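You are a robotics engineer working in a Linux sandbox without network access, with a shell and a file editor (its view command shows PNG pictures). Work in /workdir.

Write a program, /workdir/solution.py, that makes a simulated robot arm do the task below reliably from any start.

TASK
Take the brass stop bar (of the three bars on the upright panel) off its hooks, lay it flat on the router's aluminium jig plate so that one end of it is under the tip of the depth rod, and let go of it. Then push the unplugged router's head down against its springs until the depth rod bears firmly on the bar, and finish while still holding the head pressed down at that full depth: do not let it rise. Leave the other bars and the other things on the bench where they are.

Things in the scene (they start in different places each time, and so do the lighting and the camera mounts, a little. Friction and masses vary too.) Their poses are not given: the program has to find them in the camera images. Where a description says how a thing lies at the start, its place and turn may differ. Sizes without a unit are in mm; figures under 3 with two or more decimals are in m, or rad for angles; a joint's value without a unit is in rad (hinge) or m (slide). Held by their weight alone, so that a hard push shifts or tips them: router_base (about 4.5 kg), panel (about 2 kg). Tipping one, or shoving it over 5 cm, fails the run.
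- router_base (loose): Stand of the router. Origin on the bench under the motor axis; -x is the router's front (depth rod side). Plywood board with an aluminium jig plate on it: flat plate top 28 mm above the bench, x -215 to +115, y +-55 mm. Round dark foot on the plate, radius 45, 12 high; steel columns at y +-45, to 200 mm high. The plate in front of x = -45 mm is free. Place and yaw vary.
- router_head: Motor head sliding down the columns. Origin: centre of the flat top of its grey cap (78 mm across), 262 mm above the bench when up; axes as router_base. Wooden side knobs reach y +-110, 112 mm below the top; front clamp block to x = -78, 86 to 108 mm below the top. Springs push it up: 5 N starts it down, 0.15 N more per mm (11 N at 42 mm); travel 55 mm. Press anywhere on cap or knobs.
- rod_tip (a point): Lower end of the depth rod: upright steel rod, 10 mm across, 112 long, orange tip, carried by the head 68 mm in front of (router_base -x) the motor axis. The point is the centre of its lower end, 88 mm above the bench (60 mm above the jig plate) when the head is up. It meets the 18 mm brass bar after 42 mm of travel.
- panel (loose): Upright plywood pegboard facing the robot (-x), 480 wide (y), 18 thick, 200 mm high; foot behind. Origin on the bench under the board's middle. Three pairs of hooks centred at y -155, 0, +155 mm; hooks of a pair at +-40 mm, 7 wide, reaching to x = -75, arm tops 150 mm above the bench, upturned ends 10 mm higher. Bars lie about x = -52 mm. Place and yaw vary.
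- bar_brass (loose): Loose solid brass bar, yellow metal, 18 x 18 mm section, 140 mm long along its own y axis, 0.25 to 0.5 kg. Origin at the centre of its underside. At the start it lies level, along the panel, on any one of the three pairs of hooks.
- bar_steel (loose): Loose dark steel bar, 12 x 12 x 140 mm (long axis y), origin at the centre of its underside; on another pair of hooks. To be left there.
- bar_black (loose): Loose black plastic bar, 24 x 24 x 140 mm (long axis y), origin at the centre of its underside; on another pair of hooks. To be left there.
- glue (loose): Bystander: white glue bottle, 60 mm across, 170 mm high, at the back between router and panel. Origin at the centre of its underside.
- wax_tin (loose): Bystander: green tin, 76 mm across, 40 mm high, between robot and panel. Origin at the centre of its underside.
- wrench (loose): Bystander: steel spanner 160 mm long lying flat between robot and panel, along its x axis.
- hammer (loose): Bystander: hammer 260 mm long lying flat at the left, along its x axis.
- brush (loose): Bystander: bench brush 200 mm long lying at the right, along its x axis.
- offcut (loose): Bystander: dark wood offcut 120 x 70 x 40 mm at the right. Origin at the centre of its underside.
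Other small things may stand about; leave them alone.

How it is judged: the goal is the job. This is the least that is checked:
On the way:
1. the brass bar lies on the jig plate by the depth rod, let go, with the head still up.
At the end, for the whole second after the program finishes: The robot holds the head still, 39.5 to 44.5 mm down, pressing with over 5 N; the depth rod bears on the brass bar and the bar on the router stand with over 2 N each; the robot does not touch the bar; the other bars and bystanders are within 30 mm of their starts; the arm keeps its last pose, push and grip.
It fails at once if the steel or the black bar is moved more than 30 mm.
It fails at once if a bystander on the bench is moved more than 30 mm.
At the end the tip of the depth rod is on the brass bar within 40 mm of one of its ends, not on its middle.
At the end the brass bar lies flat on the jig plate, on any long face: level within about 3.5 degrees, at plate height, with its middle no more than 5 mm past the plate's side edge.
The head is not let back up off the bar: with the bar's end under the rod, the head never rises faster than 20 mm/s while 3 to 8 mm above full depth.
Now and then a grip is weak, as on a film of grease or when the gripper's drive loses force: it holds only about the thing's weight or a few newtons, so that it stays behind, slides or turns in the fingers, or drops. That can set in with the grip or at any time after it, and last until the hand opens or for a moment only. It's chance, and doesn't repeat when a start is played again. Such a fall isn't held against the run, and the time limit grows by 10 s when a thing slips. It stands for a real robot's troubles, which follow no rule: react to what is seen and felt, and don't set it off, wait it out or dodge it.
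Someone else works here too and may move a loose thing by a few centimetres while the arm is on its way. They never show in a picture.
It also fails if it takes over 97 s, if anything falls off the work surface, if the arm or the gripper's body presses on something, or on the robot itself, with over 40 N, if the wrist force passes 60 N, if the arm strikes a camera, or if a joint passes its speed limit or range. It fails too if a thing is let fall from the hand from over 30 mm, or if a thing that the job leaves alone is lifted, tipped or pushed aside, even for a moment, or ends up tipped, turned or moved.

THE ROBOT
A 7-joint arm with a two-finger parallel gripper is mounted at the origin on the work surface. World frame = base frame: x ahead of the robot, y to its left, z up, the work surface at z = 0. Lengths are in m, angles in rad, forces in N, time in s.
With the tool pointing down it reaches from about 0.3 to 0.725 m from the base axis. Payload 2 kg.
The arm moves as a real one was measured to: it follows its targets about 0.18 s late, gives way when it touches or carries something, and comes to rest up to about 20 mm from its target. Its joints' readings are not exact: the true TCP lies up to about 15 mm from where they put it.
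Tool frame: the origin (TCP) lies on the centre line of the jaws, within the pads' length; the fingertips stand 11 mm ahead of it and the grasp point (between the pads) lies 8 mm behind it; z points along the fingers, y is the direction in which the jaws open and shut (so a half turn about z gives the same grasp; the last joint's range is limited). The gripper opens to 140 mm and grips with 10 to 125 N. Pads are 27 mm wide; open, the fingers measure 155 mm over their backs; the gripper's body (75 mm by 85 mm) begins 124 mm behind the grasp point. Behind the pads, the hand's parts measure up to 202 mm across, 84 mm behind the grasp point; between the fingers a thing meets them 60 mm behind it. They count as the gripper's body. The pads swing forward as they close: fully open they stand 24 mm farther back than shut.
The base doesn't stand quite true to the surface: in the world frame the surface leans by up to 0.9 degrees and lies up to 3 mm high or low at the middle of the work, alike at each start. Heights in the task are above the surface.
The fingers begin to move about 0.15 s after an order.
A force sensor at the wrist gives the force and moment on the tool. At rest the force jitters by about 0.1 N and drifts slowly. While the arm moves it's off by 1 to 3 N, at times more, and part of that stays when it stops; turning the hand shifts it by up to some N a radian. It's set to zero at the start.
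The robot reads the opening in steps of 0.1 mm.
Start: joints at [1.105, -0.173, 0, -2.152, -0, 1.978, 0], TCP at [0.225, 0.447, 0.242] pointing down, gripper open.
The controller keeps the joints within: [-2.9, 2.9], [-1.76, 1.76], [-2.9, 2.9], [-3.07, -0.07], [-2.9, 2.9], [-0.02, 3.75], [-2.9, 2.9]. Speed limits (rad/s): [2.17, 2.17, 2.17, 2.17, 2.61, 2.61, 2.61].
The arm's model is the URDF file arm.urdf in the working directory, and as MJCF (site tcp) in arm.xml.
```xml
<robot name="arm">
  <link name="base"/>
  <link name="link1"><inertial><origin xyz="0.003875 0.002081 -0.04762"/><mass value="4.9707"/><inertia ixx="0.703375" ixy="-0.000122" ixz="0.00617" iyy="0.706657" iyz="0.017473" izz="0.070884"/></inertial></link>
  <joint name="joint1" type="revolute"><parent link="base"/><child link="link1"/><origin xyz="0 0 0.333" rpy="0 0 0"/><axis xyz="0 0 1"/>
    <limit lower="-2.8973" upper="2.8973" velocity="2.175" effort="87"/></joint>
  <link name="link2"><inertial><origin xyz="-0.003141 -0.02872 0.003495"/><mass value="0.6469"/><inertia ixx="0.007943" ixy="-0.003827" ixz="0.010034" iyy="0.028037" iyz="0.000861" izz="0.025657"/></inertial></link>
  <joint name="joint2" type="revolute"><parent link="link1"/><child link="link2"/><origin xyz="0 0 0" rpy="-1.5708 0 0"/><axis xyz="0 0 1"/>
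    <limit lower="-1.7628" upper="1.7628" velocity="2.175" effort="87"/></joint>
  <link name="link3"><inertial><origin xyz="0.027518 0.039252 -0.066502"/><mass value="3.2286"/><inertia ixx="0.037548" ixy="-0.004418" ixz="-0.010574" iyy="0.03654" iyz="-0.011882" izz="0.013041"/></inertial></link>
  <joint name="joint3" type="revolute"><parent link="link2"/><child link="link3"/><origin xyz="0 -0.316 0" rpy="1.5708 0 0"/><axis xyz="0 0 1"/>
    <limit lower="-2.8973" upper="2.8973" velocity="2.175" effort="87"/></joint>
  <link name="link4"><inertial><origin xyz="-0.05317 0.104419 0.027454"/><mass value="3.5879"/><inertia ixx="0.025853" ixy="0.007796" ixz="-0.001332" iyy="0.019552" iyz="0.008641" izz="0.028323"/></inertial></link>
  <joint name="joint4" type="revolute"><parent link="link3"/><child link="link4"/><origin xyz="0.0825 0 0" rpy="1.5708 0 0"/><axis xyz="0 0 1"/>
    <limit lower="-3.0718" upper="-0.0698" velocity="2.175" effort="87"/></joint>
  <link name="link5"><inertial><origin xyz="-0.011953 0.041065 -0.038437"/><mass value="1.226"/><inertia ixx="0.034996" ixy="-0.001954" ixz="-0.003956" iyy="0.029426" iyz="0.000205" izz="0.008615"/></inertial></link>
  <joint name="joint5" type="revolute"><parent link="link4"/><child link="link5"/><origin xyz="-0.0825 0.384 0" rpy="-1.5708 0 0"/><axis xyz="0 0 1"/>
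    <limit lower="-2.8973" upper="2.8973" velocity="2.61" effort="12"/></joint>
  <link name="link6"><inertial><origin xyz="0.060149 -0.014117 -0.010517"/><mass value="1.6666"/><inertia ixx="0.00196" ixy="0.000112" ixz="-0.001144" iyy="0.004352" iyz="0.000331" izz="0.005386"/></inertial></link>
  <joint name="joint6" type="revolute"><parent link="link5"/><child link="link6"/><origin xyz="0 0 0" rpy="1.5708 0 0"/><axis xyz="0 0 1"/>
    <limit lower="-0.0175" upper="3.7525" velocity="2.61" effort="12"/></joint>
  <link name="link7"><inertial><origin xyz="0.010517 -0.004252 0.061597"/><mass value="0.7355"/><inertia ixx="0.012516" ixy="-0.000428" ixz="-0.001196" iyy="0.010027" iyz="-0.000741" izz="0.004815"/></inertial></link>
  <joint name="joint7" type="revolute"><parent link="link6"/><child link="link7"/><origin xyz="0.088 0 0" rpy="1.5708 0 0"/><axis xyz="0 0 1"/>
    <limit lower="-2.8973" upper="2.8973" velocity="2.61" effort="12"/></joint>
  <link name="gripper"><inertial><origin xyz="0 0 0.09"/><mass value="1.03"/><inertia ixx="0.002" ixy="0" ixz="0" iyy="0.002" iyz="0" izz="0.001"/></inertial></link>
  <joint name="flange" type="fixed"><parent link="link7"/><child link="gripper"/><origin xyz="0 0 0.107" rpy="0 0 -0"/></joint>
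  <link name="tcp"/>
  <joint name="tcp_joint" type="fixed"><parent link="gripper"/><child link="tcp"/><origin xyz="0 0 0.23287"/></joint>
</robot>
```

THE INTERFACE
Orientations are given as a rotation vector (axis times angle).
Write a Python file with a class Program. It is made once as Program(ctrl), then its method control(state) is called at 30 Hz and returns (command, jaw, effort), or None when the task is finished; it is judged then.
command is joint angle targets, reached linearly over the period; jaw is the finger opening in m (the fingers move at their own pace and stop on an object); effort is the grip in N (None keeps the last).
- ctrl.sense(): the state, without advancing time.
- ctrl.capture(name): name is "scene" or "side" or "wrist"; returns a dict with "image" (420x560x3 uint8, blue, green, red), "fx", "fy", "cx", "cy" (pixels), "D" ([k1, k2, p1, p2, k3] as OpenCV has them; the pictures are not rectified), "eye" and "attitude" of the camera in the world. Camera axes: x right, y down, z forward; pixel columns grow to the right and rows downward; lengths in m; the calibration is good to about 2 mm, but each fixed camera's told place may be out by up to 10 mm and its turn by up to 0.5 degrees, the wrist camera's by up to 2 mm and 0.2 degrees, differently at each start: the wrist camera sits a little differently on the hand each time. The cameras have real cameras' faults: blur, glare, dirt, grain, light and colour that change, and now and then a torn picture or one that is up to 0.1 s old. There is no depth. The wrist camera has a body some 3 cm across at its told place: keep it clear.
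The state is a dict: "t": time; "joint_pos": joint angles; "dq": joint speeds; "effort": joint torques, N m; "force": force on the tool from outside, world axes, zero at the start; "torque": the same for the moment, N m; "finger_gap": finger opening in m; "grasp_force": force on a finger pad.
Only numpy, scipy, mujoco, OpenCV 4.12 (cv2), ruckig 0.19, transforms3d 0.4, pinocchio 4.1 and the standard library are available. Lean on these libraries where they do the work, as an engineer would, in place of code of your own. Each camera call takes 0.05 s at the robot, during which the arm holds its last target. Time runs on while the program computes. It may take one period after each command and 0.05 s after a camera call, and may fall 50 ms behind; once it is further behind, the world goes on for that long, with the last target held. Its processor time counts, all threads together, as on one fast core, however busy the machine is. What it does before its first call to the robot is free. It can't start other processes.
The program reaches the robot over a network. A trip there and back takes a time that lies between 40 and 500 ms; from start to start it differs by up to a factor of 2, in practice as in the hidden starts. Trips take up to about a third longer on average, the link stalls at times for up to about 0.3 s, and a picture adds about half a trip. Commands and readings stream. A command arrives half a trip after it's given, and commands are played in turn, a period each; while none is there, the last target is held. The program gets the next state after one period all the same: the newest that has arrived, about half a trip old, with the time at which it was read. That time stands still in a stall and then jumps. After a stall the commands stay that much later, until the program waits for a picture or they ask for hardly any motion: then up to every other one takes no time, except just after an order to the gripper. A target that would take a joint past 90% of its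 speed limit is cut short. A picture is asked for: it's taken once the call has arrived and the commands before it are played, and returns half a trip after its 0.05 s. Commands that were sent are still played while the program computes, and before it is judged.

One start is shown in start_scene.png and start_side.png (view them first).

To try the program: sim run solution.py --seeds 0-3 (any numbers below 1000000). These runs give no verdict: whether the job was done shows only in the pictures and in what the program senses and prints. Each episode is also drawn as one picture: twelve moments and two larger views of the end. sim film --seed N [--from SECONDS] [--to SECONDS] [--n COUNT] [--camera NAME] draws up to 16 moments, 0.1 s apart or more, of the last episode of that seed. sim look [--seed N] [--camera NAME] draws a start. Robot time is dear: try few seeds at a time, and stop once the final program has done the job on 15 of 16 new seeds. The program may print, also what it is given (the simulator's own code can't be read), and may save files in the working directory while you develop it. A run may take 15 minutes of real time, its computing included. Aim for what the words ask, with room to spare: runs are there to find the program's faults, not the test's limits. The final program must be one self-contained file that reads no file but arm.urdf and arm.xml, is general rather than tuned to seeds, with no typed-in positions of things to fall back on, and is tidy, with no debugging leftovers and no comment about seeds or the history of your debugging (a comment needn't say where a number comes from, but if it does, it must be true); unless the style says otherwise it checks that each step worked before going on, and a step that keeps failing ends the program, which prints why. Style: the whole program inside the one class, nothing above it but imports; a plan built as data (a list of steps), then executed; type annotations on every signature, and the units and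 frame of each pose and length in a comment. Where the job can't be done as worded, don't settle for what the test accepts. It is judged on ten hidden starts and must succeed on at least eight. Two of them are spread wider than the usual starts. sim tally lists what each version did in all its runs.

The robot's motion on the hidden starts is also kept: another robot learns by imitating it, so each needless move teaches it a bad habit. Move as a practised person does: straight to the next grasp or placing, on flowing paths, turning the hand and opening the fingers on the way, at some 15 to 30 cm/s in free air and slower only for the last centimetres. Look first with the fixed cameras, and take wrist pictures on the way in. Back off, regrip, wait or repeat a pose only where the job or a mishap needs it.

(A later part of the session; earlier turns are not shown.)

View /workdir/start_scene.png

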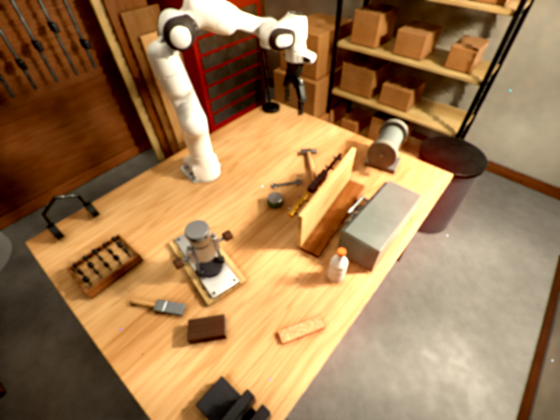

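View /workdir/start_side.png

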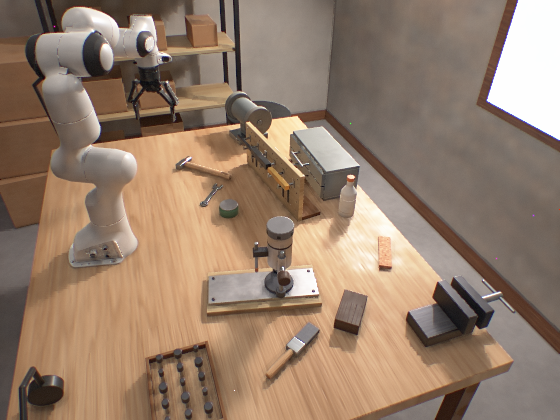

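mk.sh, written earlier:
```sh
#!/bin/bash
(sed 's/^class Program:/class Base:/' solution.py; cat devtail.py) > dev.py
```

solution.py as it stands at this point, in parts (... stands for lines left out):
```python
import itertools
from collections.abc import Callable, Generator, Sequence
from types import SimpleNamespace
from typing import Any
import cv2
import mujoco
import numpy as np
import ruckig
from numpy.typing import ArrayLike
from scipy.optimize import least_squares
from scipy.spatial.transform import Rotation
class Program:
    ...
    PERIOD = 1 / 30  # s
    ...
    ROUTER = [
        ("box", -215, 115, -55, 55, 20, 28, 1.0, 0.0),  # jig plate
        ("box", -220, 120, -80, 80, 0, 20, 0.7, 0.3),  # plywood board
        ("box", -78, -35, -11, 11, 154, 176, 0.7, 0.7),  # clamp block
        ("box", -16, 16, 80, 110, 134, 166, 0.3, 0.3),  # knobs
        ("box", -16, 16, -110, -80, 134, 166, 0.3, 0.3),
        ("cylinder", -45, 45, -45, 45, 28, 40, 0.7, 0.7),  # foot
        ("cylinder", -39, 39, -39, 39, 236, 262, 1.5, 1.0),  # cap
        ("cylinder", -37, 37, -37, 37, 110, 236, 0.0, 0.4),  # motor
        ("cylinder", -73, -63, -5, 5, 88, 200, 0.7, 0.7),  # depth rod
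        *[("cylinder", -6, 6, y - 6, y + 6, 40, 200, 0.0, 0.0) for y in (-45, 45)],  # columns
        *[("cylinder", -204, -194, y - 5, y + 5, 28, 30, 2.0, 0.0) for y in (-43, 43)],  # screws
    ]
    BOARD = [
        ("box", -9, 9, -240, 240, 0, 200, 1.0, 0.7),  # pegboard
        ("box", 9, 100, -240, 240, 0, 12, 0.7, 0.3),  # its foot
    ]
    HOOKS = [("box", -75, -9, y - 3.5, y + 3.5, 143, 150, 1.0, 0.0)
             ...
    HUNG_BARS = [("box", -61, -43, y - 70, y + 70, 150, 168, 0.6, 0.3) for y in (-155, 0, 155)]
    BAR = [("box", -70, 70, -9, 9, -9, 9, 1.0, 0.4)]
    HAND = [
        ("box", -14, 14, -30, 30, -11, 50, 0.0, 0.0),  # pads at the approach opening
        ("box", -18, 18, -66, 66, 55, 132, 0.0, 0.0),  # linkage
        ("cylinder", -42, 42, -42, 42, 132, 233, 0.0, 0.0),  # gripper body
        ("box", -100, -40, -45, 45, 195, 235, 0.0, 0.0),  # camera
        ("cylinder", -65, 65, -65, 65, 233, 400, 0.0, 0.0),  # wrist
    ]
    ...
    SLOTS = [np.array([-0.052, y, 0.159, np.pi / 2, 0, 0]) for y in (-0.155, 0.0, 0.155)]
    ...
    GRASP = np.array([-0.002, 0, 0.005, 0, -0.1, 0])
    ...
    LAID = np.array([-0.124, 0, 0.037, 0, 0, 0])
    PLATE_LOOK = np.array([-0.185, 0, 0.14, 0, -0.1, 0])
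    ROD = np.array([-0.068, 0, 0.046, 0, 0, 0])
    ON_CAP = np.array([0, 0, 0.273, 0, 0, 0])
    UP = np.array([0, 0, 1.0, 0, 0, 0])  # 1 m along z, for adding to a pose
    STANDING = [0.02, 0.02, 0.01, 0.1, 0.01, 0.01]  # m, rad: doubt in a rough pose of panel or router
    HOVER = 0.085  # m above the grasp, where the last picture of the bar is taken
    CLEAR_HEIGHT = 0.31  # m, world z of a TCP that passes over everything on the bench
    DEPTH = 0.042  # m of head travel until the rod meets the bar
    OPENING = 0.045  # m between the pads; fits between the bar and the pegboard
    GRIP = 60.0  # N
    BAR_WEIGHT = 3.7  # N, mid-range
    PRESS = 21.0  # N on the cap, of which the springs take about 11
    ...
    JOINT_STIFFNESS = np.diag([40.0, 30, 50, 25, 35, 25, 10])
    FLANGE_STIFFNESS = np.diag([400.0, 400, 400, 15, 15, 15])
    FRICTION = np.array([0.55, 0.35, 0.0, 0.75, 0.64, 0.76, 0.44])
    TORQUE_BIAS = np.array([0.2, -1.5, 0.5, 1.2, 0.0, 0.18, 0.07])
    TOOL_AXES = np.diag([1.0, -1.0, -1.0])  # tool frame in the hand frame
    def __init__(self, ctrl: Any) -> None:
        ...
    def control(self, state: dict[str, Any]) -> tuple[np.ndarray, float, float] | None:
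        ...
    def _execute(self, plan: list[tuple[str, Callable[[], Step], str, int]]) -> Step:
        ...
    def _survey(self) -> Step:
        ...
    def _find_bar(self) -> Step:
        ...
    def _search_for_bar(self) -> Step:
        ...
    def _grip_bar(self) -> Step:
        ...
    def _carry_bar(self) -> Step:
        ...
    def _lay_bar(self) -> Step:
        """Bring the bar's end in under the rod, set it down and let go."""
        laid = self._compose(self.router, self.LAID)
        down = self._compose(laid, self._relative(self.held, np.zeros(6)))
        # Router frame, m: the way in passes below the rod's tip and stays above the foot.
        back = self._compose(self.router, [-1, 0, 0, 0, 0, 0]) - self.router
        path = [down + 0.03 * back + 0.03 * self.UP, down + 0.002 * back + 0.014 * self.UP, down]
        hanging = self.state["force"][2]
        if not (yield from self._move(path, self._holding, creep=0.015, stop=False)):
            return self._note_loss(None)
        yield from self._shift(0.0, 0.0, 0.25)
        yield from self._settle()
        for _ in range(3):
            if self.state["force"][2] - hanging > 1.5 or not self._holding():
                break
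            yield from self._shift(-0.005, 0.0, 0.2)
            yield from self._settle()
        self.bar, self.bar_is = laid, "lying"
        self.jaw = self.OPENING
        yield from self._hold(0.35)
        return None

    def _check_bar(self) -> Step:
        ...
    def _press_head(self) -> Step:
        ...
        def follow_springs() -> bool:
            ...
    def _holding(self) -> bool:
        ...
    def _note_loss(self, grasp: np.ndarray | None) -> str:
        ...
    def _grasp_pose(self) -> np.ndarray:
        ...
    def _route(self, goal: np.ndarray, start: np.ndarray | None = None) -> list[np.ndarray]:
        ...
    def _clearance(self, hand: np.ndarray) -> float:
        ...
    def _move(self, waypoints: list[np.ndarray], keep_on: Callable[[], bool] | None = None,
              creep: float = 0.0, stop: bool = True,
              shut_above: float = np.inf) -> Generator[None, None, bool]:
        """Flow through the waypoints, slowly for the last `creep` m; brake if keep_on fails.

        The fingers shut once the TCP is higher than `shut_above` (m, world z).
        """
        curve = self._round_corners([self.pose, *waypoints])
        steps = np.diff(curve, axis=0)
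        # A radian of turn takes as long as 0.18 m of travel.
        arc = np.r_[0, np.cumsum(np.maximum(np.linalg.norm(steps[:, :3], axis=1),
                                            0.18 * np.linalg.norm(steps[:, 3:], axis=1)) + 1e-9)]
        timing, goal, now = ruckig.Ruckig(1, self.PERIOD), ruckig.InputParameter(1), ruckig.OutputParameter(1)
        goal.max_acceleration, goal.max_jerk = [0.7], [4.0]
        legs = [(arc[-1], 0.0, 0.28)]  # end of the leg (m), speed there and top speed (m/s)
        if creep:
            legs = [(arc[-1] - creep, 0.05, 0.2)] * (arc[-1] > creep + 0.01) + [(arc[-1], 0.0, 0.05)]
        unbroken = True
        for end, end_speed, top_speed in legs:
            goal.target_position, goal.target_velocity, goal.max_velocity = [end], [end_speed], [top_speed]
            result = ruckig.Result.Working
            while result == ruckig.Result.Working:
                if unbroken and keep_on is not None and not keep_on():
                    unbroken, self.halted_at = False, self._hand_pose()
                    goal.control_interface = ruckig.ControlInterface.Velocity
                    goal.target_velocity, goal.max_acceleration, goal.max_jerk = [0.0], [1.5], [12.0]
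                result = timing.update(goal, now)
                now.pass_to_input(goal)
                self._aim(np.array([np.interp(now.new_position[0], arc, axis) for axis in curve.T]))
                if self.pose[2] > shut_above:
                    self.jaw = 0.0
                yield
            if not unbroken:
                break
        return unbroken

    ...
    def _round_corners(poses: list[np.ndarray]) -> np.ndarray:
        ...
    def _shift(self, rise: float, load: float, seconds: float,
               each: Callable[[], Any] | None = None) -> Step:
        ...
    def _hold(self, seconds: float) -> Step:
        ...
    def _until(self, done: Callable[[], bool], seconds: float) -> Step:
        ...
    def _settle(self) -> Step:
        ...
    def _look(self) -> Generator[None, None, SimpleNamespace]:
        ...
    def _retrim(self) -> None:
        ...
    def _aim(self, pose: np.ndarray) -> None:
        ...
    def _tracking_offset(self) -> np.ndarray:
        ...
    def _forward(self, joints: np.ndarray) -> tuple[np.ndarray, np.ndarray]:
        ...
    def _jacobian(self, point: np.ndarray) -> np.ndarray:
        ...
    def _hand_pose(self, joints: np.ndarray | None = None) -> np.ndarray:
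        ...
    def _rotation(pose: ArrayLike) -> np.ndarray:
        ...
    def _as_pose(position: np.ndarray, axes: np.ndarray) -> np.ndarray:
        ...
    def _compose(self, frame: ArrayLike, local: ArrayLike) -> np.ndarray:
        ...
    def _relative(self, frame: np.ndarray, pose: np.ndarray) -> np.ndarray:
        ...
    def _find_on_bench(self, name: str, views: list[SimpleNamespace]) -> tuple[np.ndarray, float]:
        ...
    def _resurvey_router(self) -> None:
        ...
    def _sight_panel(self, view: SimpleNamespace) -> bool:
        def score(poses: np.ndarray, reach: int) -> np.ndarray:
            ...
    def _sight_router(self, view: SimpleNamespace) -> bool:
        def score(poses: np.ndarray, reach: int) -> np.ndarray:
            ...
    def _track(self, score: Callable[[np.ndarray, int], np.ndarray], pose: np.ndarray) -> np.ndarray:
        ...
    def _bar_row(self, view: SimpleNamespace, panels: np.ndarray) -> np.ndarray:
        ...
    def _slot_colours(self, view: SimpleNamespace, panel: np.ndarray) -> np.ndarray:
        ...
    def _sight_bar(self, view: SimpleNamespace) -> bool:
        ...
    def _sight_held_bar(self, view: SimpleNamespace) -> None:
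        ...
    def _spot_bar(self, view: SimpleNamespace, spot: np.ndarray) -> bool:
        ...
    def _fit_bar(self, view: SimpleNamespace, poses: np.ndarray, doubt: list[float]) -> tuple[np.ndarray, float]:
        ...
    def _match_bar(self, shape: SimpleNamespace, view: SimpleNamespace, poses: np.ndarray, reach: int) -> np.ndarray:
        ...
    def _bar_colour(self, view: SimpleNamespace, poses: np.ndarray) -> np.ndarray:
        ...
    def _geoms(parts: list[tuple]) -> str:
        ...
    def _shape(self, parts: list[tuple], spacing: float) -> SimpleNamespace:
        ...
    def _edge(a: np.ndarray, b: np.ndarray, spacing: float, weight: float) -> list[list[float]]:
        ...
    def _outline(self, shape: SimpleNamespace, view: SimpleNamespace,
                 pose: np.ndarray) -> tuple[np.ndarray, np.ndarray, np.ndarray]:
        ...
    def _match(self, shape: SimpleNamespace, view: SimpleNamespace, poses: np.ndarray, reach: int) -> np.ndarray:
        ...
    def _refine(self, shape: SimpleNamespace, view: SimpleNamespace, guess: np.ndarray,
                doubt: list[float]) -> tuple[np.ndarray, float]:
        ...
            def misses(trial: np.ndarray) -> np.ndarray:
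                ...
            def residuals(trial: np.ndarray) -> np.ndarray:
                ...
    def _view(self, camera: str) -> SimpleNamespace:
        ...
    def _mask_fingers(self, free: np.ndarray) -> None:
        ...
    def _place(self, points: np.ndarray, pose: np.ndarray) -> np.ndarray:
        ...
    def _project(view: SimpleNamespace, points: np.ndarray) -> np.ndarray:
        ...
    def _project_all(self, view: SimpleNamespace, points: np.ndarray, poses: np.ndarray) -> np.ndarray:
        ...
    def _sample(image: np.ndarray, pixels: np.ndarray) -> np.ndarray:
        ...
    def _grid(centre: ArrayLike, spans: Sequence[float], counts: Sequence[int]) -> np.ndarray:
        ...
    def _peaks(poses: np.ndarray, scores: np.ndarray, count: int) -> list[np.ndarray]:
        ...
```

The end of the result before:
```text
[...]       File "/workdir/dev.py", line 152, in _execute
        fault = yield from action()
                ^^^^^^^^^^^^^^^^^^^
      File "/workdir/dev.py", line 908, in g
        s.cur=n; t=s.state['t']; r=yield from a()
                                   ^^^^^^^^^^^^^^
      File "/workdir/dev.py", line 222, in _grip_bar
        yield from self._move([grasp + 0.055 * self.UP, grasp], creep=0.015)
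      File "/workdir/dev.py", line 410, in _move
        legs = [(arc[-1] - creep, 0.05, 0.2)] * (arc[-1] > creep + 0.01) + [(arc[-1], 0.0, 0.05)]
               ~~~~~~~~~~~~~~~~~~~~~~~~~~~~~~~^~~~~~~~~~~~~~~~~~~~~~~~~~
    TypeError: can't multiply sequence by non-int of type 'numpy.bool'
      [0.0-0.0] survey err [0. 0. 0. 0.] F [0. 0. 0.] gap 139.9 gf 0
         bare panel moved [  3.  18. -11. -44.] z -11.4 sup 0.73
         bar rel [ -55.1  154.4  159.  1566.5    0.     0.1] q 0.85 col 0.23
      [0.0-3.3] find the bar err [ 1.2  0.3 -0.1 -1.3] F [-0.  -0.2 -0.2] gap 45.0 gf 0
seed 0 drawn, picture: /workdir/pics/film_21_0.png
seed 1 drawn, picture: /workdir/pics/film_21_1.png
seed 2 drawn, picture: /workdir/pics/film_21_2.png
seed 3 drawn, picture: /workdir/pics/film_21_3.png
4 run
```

```bash
cd /workdir; python - <<'E'
s=open('solution.py').read()
a='''        legs = [(arc[-1], 0.0, 0.28)]  # end of the leg (m), speed there and top speed (m/s)
        if creep:
            legs = [(arc[-1] - creep, 0.05, 0.2)] * (arc[-1] > creep + 0.01) + [(arc[-1], 0.0, 0.05)]
'''
b='''        # Each leg: where it ends (m along the path), the speed there and the top speed (m/s).
        legs = [(arc[-1], 0.0, 0.05 if creep else 0.28)]
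        if 0 < creep < arc[-1] - 0.01:
            legs.insert(0, (arc[-1] - creep, 0.05, 0.2))
'''
assert a in s; s=s.replace(a,b).replace("creep: float = 0.0, stop: bool = True,\n              shut_above","creep: float = 0.0, shut_above").replace(", stop=False","")
open('solution.py','w').write(s)
E
./mk.sh; sim run dev.py --seeds 0-3
```

```text
seed 0: ran (17.63 s, 1.25 s of it while the program computed)
  peaks (forces smoothed over 0.04 s; joint_speed as a share of its limit): {'wrist_N': 19.31, 'joint_speed': 0.6}
  printed:
      [0.0-0.0] survey err [0. 0. 0. 0.] F [0. 0. 0.] gap 139.9 gf 0
         bare panel moved [ 22.  -6.   5. -26.] z 4.6 sup 0.72
         bar rel [ -51.3   -5.1  159.  1556.8    0.2    0.1] q 0.83 col 0.19
      [0.0-3.3] find the bar err [ 0.1 -1.1 -0.3 -2.4] F [-0.9 -0.2 -0.1] gap 45.0 gf 0
      [3.3-5.5] grip the bar err [0.  1.6 1.5 2.4] F [-0.4  0.3 -1.6] gap 14.4 gf 62
         router moved [ 13. -17.   5. -23.] z 4.6 sup 0.83
         bar rel [  2.2   0.3  -6.5   3.4 117.    0.2] q 0.71 col 0.10 held [-0.2  0.  -6.5 -0.  99.5 -0. ]
      [5.5-8.8] carry the bar err [-0.5 -3.1 -4.9  9.3] F [ 0.9 -1.6 -4.4] gap 14.4 gf 62
      [8.8-11.2] lay the bar err [ 2.4  1.7  5.5 -7.3] F [ 0.7 -1.4 -0.2] gap 24.3 gf 0
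         router moved [  2.  -0.  -0. -10.] z 4.5 sup 0.89
         bar rel [-120.7   -0.1   36.9    1.6   -0.     0.1] q 0.57 col 0.06
      [11.2-13.6] check the bar err [ 3.6  4.7  6.5 -4.4] F [ 0.8 -1.3  0.1] gap 0.0 gf 0
    Done: holding the head 40 mm down with 19 N.
      [13.6-16.2] press the head err [10.   0.9  3.5 -4.7] F [ 2.4 -2.6 19.4] gap 0.0 gf 10
    key 1676_12426
seed 1: ran (18.61 s, 1.32 s of it while the program computed)
  peaks (forces smoothed over 0.04 s; joint_speed as a share of its limit): {'wrist_N': 22.68, 'joint_speed': 0.43}
  printed:
      [0.0-0.0] survey err [0. 0. 0. 0.] F [0. 0. 0.] gap 139.9 gf 0
         bare panel moved [  8.   8.   3. -32.] z 2.9 sup 0.68
         bar rel [ -52.8  151.3  159.  1581.9   -0.1    0. ] q 0.83 col 0.30
      [0.0-3.4] find the bar err [ 1.2  0.7 -0.2 -1.2] F [0.  0.2 0.2] gap 45.0 gf 0
      [3.4-5.7] grip the bar err [ 0.4  0.5  1.  -0.3] F [ 0.5 -1.4  3.6] gap 15.2 gf 46
         router moved [  6.  -8.   4. -39.] z 3.5 sup 0.86
         bar rel [  3.4  -1.5  -5.9  17.3 188.2   1.8] q 0.76 col 0.10 held [  0.9   0.   -6.1  -0.  100.2  -0. ]
      [5.7-9.5] carry the bar err [-2.6 -1.5 -0.8  4.2] F [-0.9 -0.  -3.5] gap 14.5 gf 62
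      [9.5-11.9] lay the bar err [ 2.9  1.7  2.8 -2.7] F [-1.5  0.2  0.2] gap 14.5 gf 62
         router moved [ 3.  3. -3. -1.] z 0.2 sup 0.67
         bar rel [-118.8   -1.7   37.    -8.7    0.1    0.1] q 0.77 col 0.23
      [11.9-14.5] check the bar err [ 5.7  3.  -0.7 -2.6] F [-1.2  0.2 -0. ] gap 0.0 gf 0
    Done: holding the head 41 mm down with 23 N.
      [14.5-17.1] press the head err [-0.6 -1.   5.4 -0.5] F [-1.1 -0.1 22.5] gap 0.0 gf 11
    key 1674_12286
seed 2: ran (31.63 s, 2.05 s of it while the program computed)
  peaks (forces smoothed over 0.04 s; joint_speed as a share of its limit): {'wrist_N': 25.6, 'joint_speed': 0.6}; upsets: ['router_base was moved 19 mm at 12.4 s']
  printed:
      [0.0-0.0] survey err [0. 0. 0. 0.] F [0. 0. 0.] gap 139.9 gf 0
         bare panel moved [  1. -15.  -0. -22.] z -0.1 sup 0.68
         bare panel moved [-4.  4. -2.  1.] z -1.9 sup 0.73
         bar rel [ -52.1  160.5  159.  1566.7   -0.     0.1] q 0.77 col 0.22
      [0.0-5.7] find the bar err [-2.3  2.8 -1.2  1.1] F [ 0.1 -0.  -0. ] gap 45.0 gf 0
      [5.7-7.9] grip the bar err [ 1.7  0.6  1.6 -0.6] F [ 0.1 -0.6 -0.4] gap 14.9 gf 61
         router moved [  3. -22.   5. -41.] z 4.7 sup 0.80
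         bar rel [ -4.1   0.2  -6.5   6.5 -12.3   0.7] q 0.26 col 0.03 held [-0.1  0.  -6.7  0.  99.  -0. ]
      [7.9-11.4] carry the bar err [-2.2 -4.1  1.  -3.8] F [-0.7 -0.3 -3. ] gap 14.9 gf 61
      [11.4-13.9] lay the bar err [ 1.7  5.3 -1.5  3.1] F [-1.2  0.1 -1. ] gap 19.0 gf 0
         router moved [20. -9. -2. -3.] z 2.3 sup 0.86
         bar rel [-145.2    2.8   37.    -0.7    0.     0.1] q 0.89 col 0.18
      [13.9-16.4] check the bar err [ 6.   2.5 -2.1  3.2] F [-0.4 -0.5  0.4] gap 0.0 gf 0
    16.4 s, check the bar: the rod is not over the bar's end: [77. -3.] mm from its middle
         bar rel [  62.5 -393.7   39.3  -23.1  -19.3  -12.1] q 0.81 col 0.09
      [16.4-18.8] find the bar err [-2.1  3.4 -1.   0.2] F [-0.3 -0.2 -0. ] gap 45.0 gf 0
      [18.8-21.1] grip the bar err [ 4.2 -0.5  5.7  0.7] F [ 0.3  0.6 -1.3] gap 14.6 gf 62
         router moved [-2.  1.  2.  5.] z 4.2 sup 0.85
         bar rel [ -7.1   0.6 -10.2  19.6 146.3   2.4] q 0.10 col 0.01 held [ -3.1  -0.  -10.4  -0.  111.5  -0. ]
      [21.1-22.7] carry the bar err [-0.6 -1.2  4.   1. ] F [-0.6 -0.1 -3.1] gap 14.6 gf 62
      [22.7-25.1] lay the bar err [-0.9  0.8 -3.4 -1.6] F [-0.5 -0.3 -1.6] gap 14.6 gf 62
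         router moved [ 3. -0. -3. -6.] z 1.7 sup 0.83
         bar rel [-128.    -1.2   37.     0.9    0.     0.1] q 0.86 col 0.15
      [25.1-27.6] check the bar err [ 3.2 -3.8 -8.6 -1.5] F [-0.7 -0.4  0.1] gap 0.0 gf 0
    Done: holding the head 42 mm down with 26 N.
      [27.6-30.2] press the head err [ 5.1 -4.9  4.9 -0.7] F [-0.3 -0.4 25.8] gap 0.0 gf 13
    key 1648_12221
seed 3: ran (18.65 s, 1.23 s of it while the program computed)
  peaks (forces smoothed over 0.04 s; joint_speed as a share of its limit): {'wrist_N': 20.73, 'joint_speed': 0.46}; upsets: ['router_base was moved 25 mm at 8.5 s']
  printed:
      [0.0-0.0] survey err [0. 0. 0. 0.] F [0. 0. 0.] gap 139.9 gf 0
         bare panel moved [  3.  18. -12. -45.] z -11.8 sup 0.72
         bar rel [ -55.2  150.7  159.  1567.7    0.     0.1] q 0.86 col 0.24
      [0.0-3.1] find the bar err [ 1.2  0.4 -0.  -1.3] F [-0.1  0.1 -0.5] gap 45.0 gf 0
      [3.1-5.5] grip the bar err [-0.9  1.8  1.3  2.2] F [ 0.7  0.2 -2.4] gap 15.7 gf 60
         router moved [ -8.  12.   3. -33.] z 3.3 sup 0.83
         bar rel [-20.7  -0.5  -6.6   6.2 647.    0.7] q 0.48 col 0.21 held [-0.2 -0.  -6.3 -0.  98.2 -0. ]
      [5.5-9.5] carry the bar err [-2.3 -2.3 -3.7  4.6] F [-0.2 -0.4 -4.4] gap 15.7 gf 60
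      [9.5-12.0] lay the bar err [ 0.4  3.4  0.8 -2.5] F [-2.4  0.9  0.1] gap 15.7 gf 63
         router moved [ 2.  1.  1. -3.] z 4.2 sup 0.83
         bar rel [-121.8   -1.7   37.    28.9   -0.6    0.5] q 0.84 col 0.17
      [12.0-14.5] check the bar err [ 4.3  3.6  4.5 -2.9] F [-0.2 -0.3 -0.2] gap 0.0 gf 0
    Done: holding the head 42 mm down with 18 N.
      [14.5-17.1] press the head err [ 3.1 -2.1  2.5  0.2] F [ 1.7 -1.3 18.1] gap 0.0 gf 9
    key 1471_12149
seed 0 drawn, picture: /workdir/pics/film_25_0.png
seed 1 drawn, picture: /workdir/pics/film_25_1.png
seed 2 drawn, picture: /workdir/pics/film_25_2.png
seed 3 drawn, picture: /workdir/pics/film_25_3.png
4 run
```

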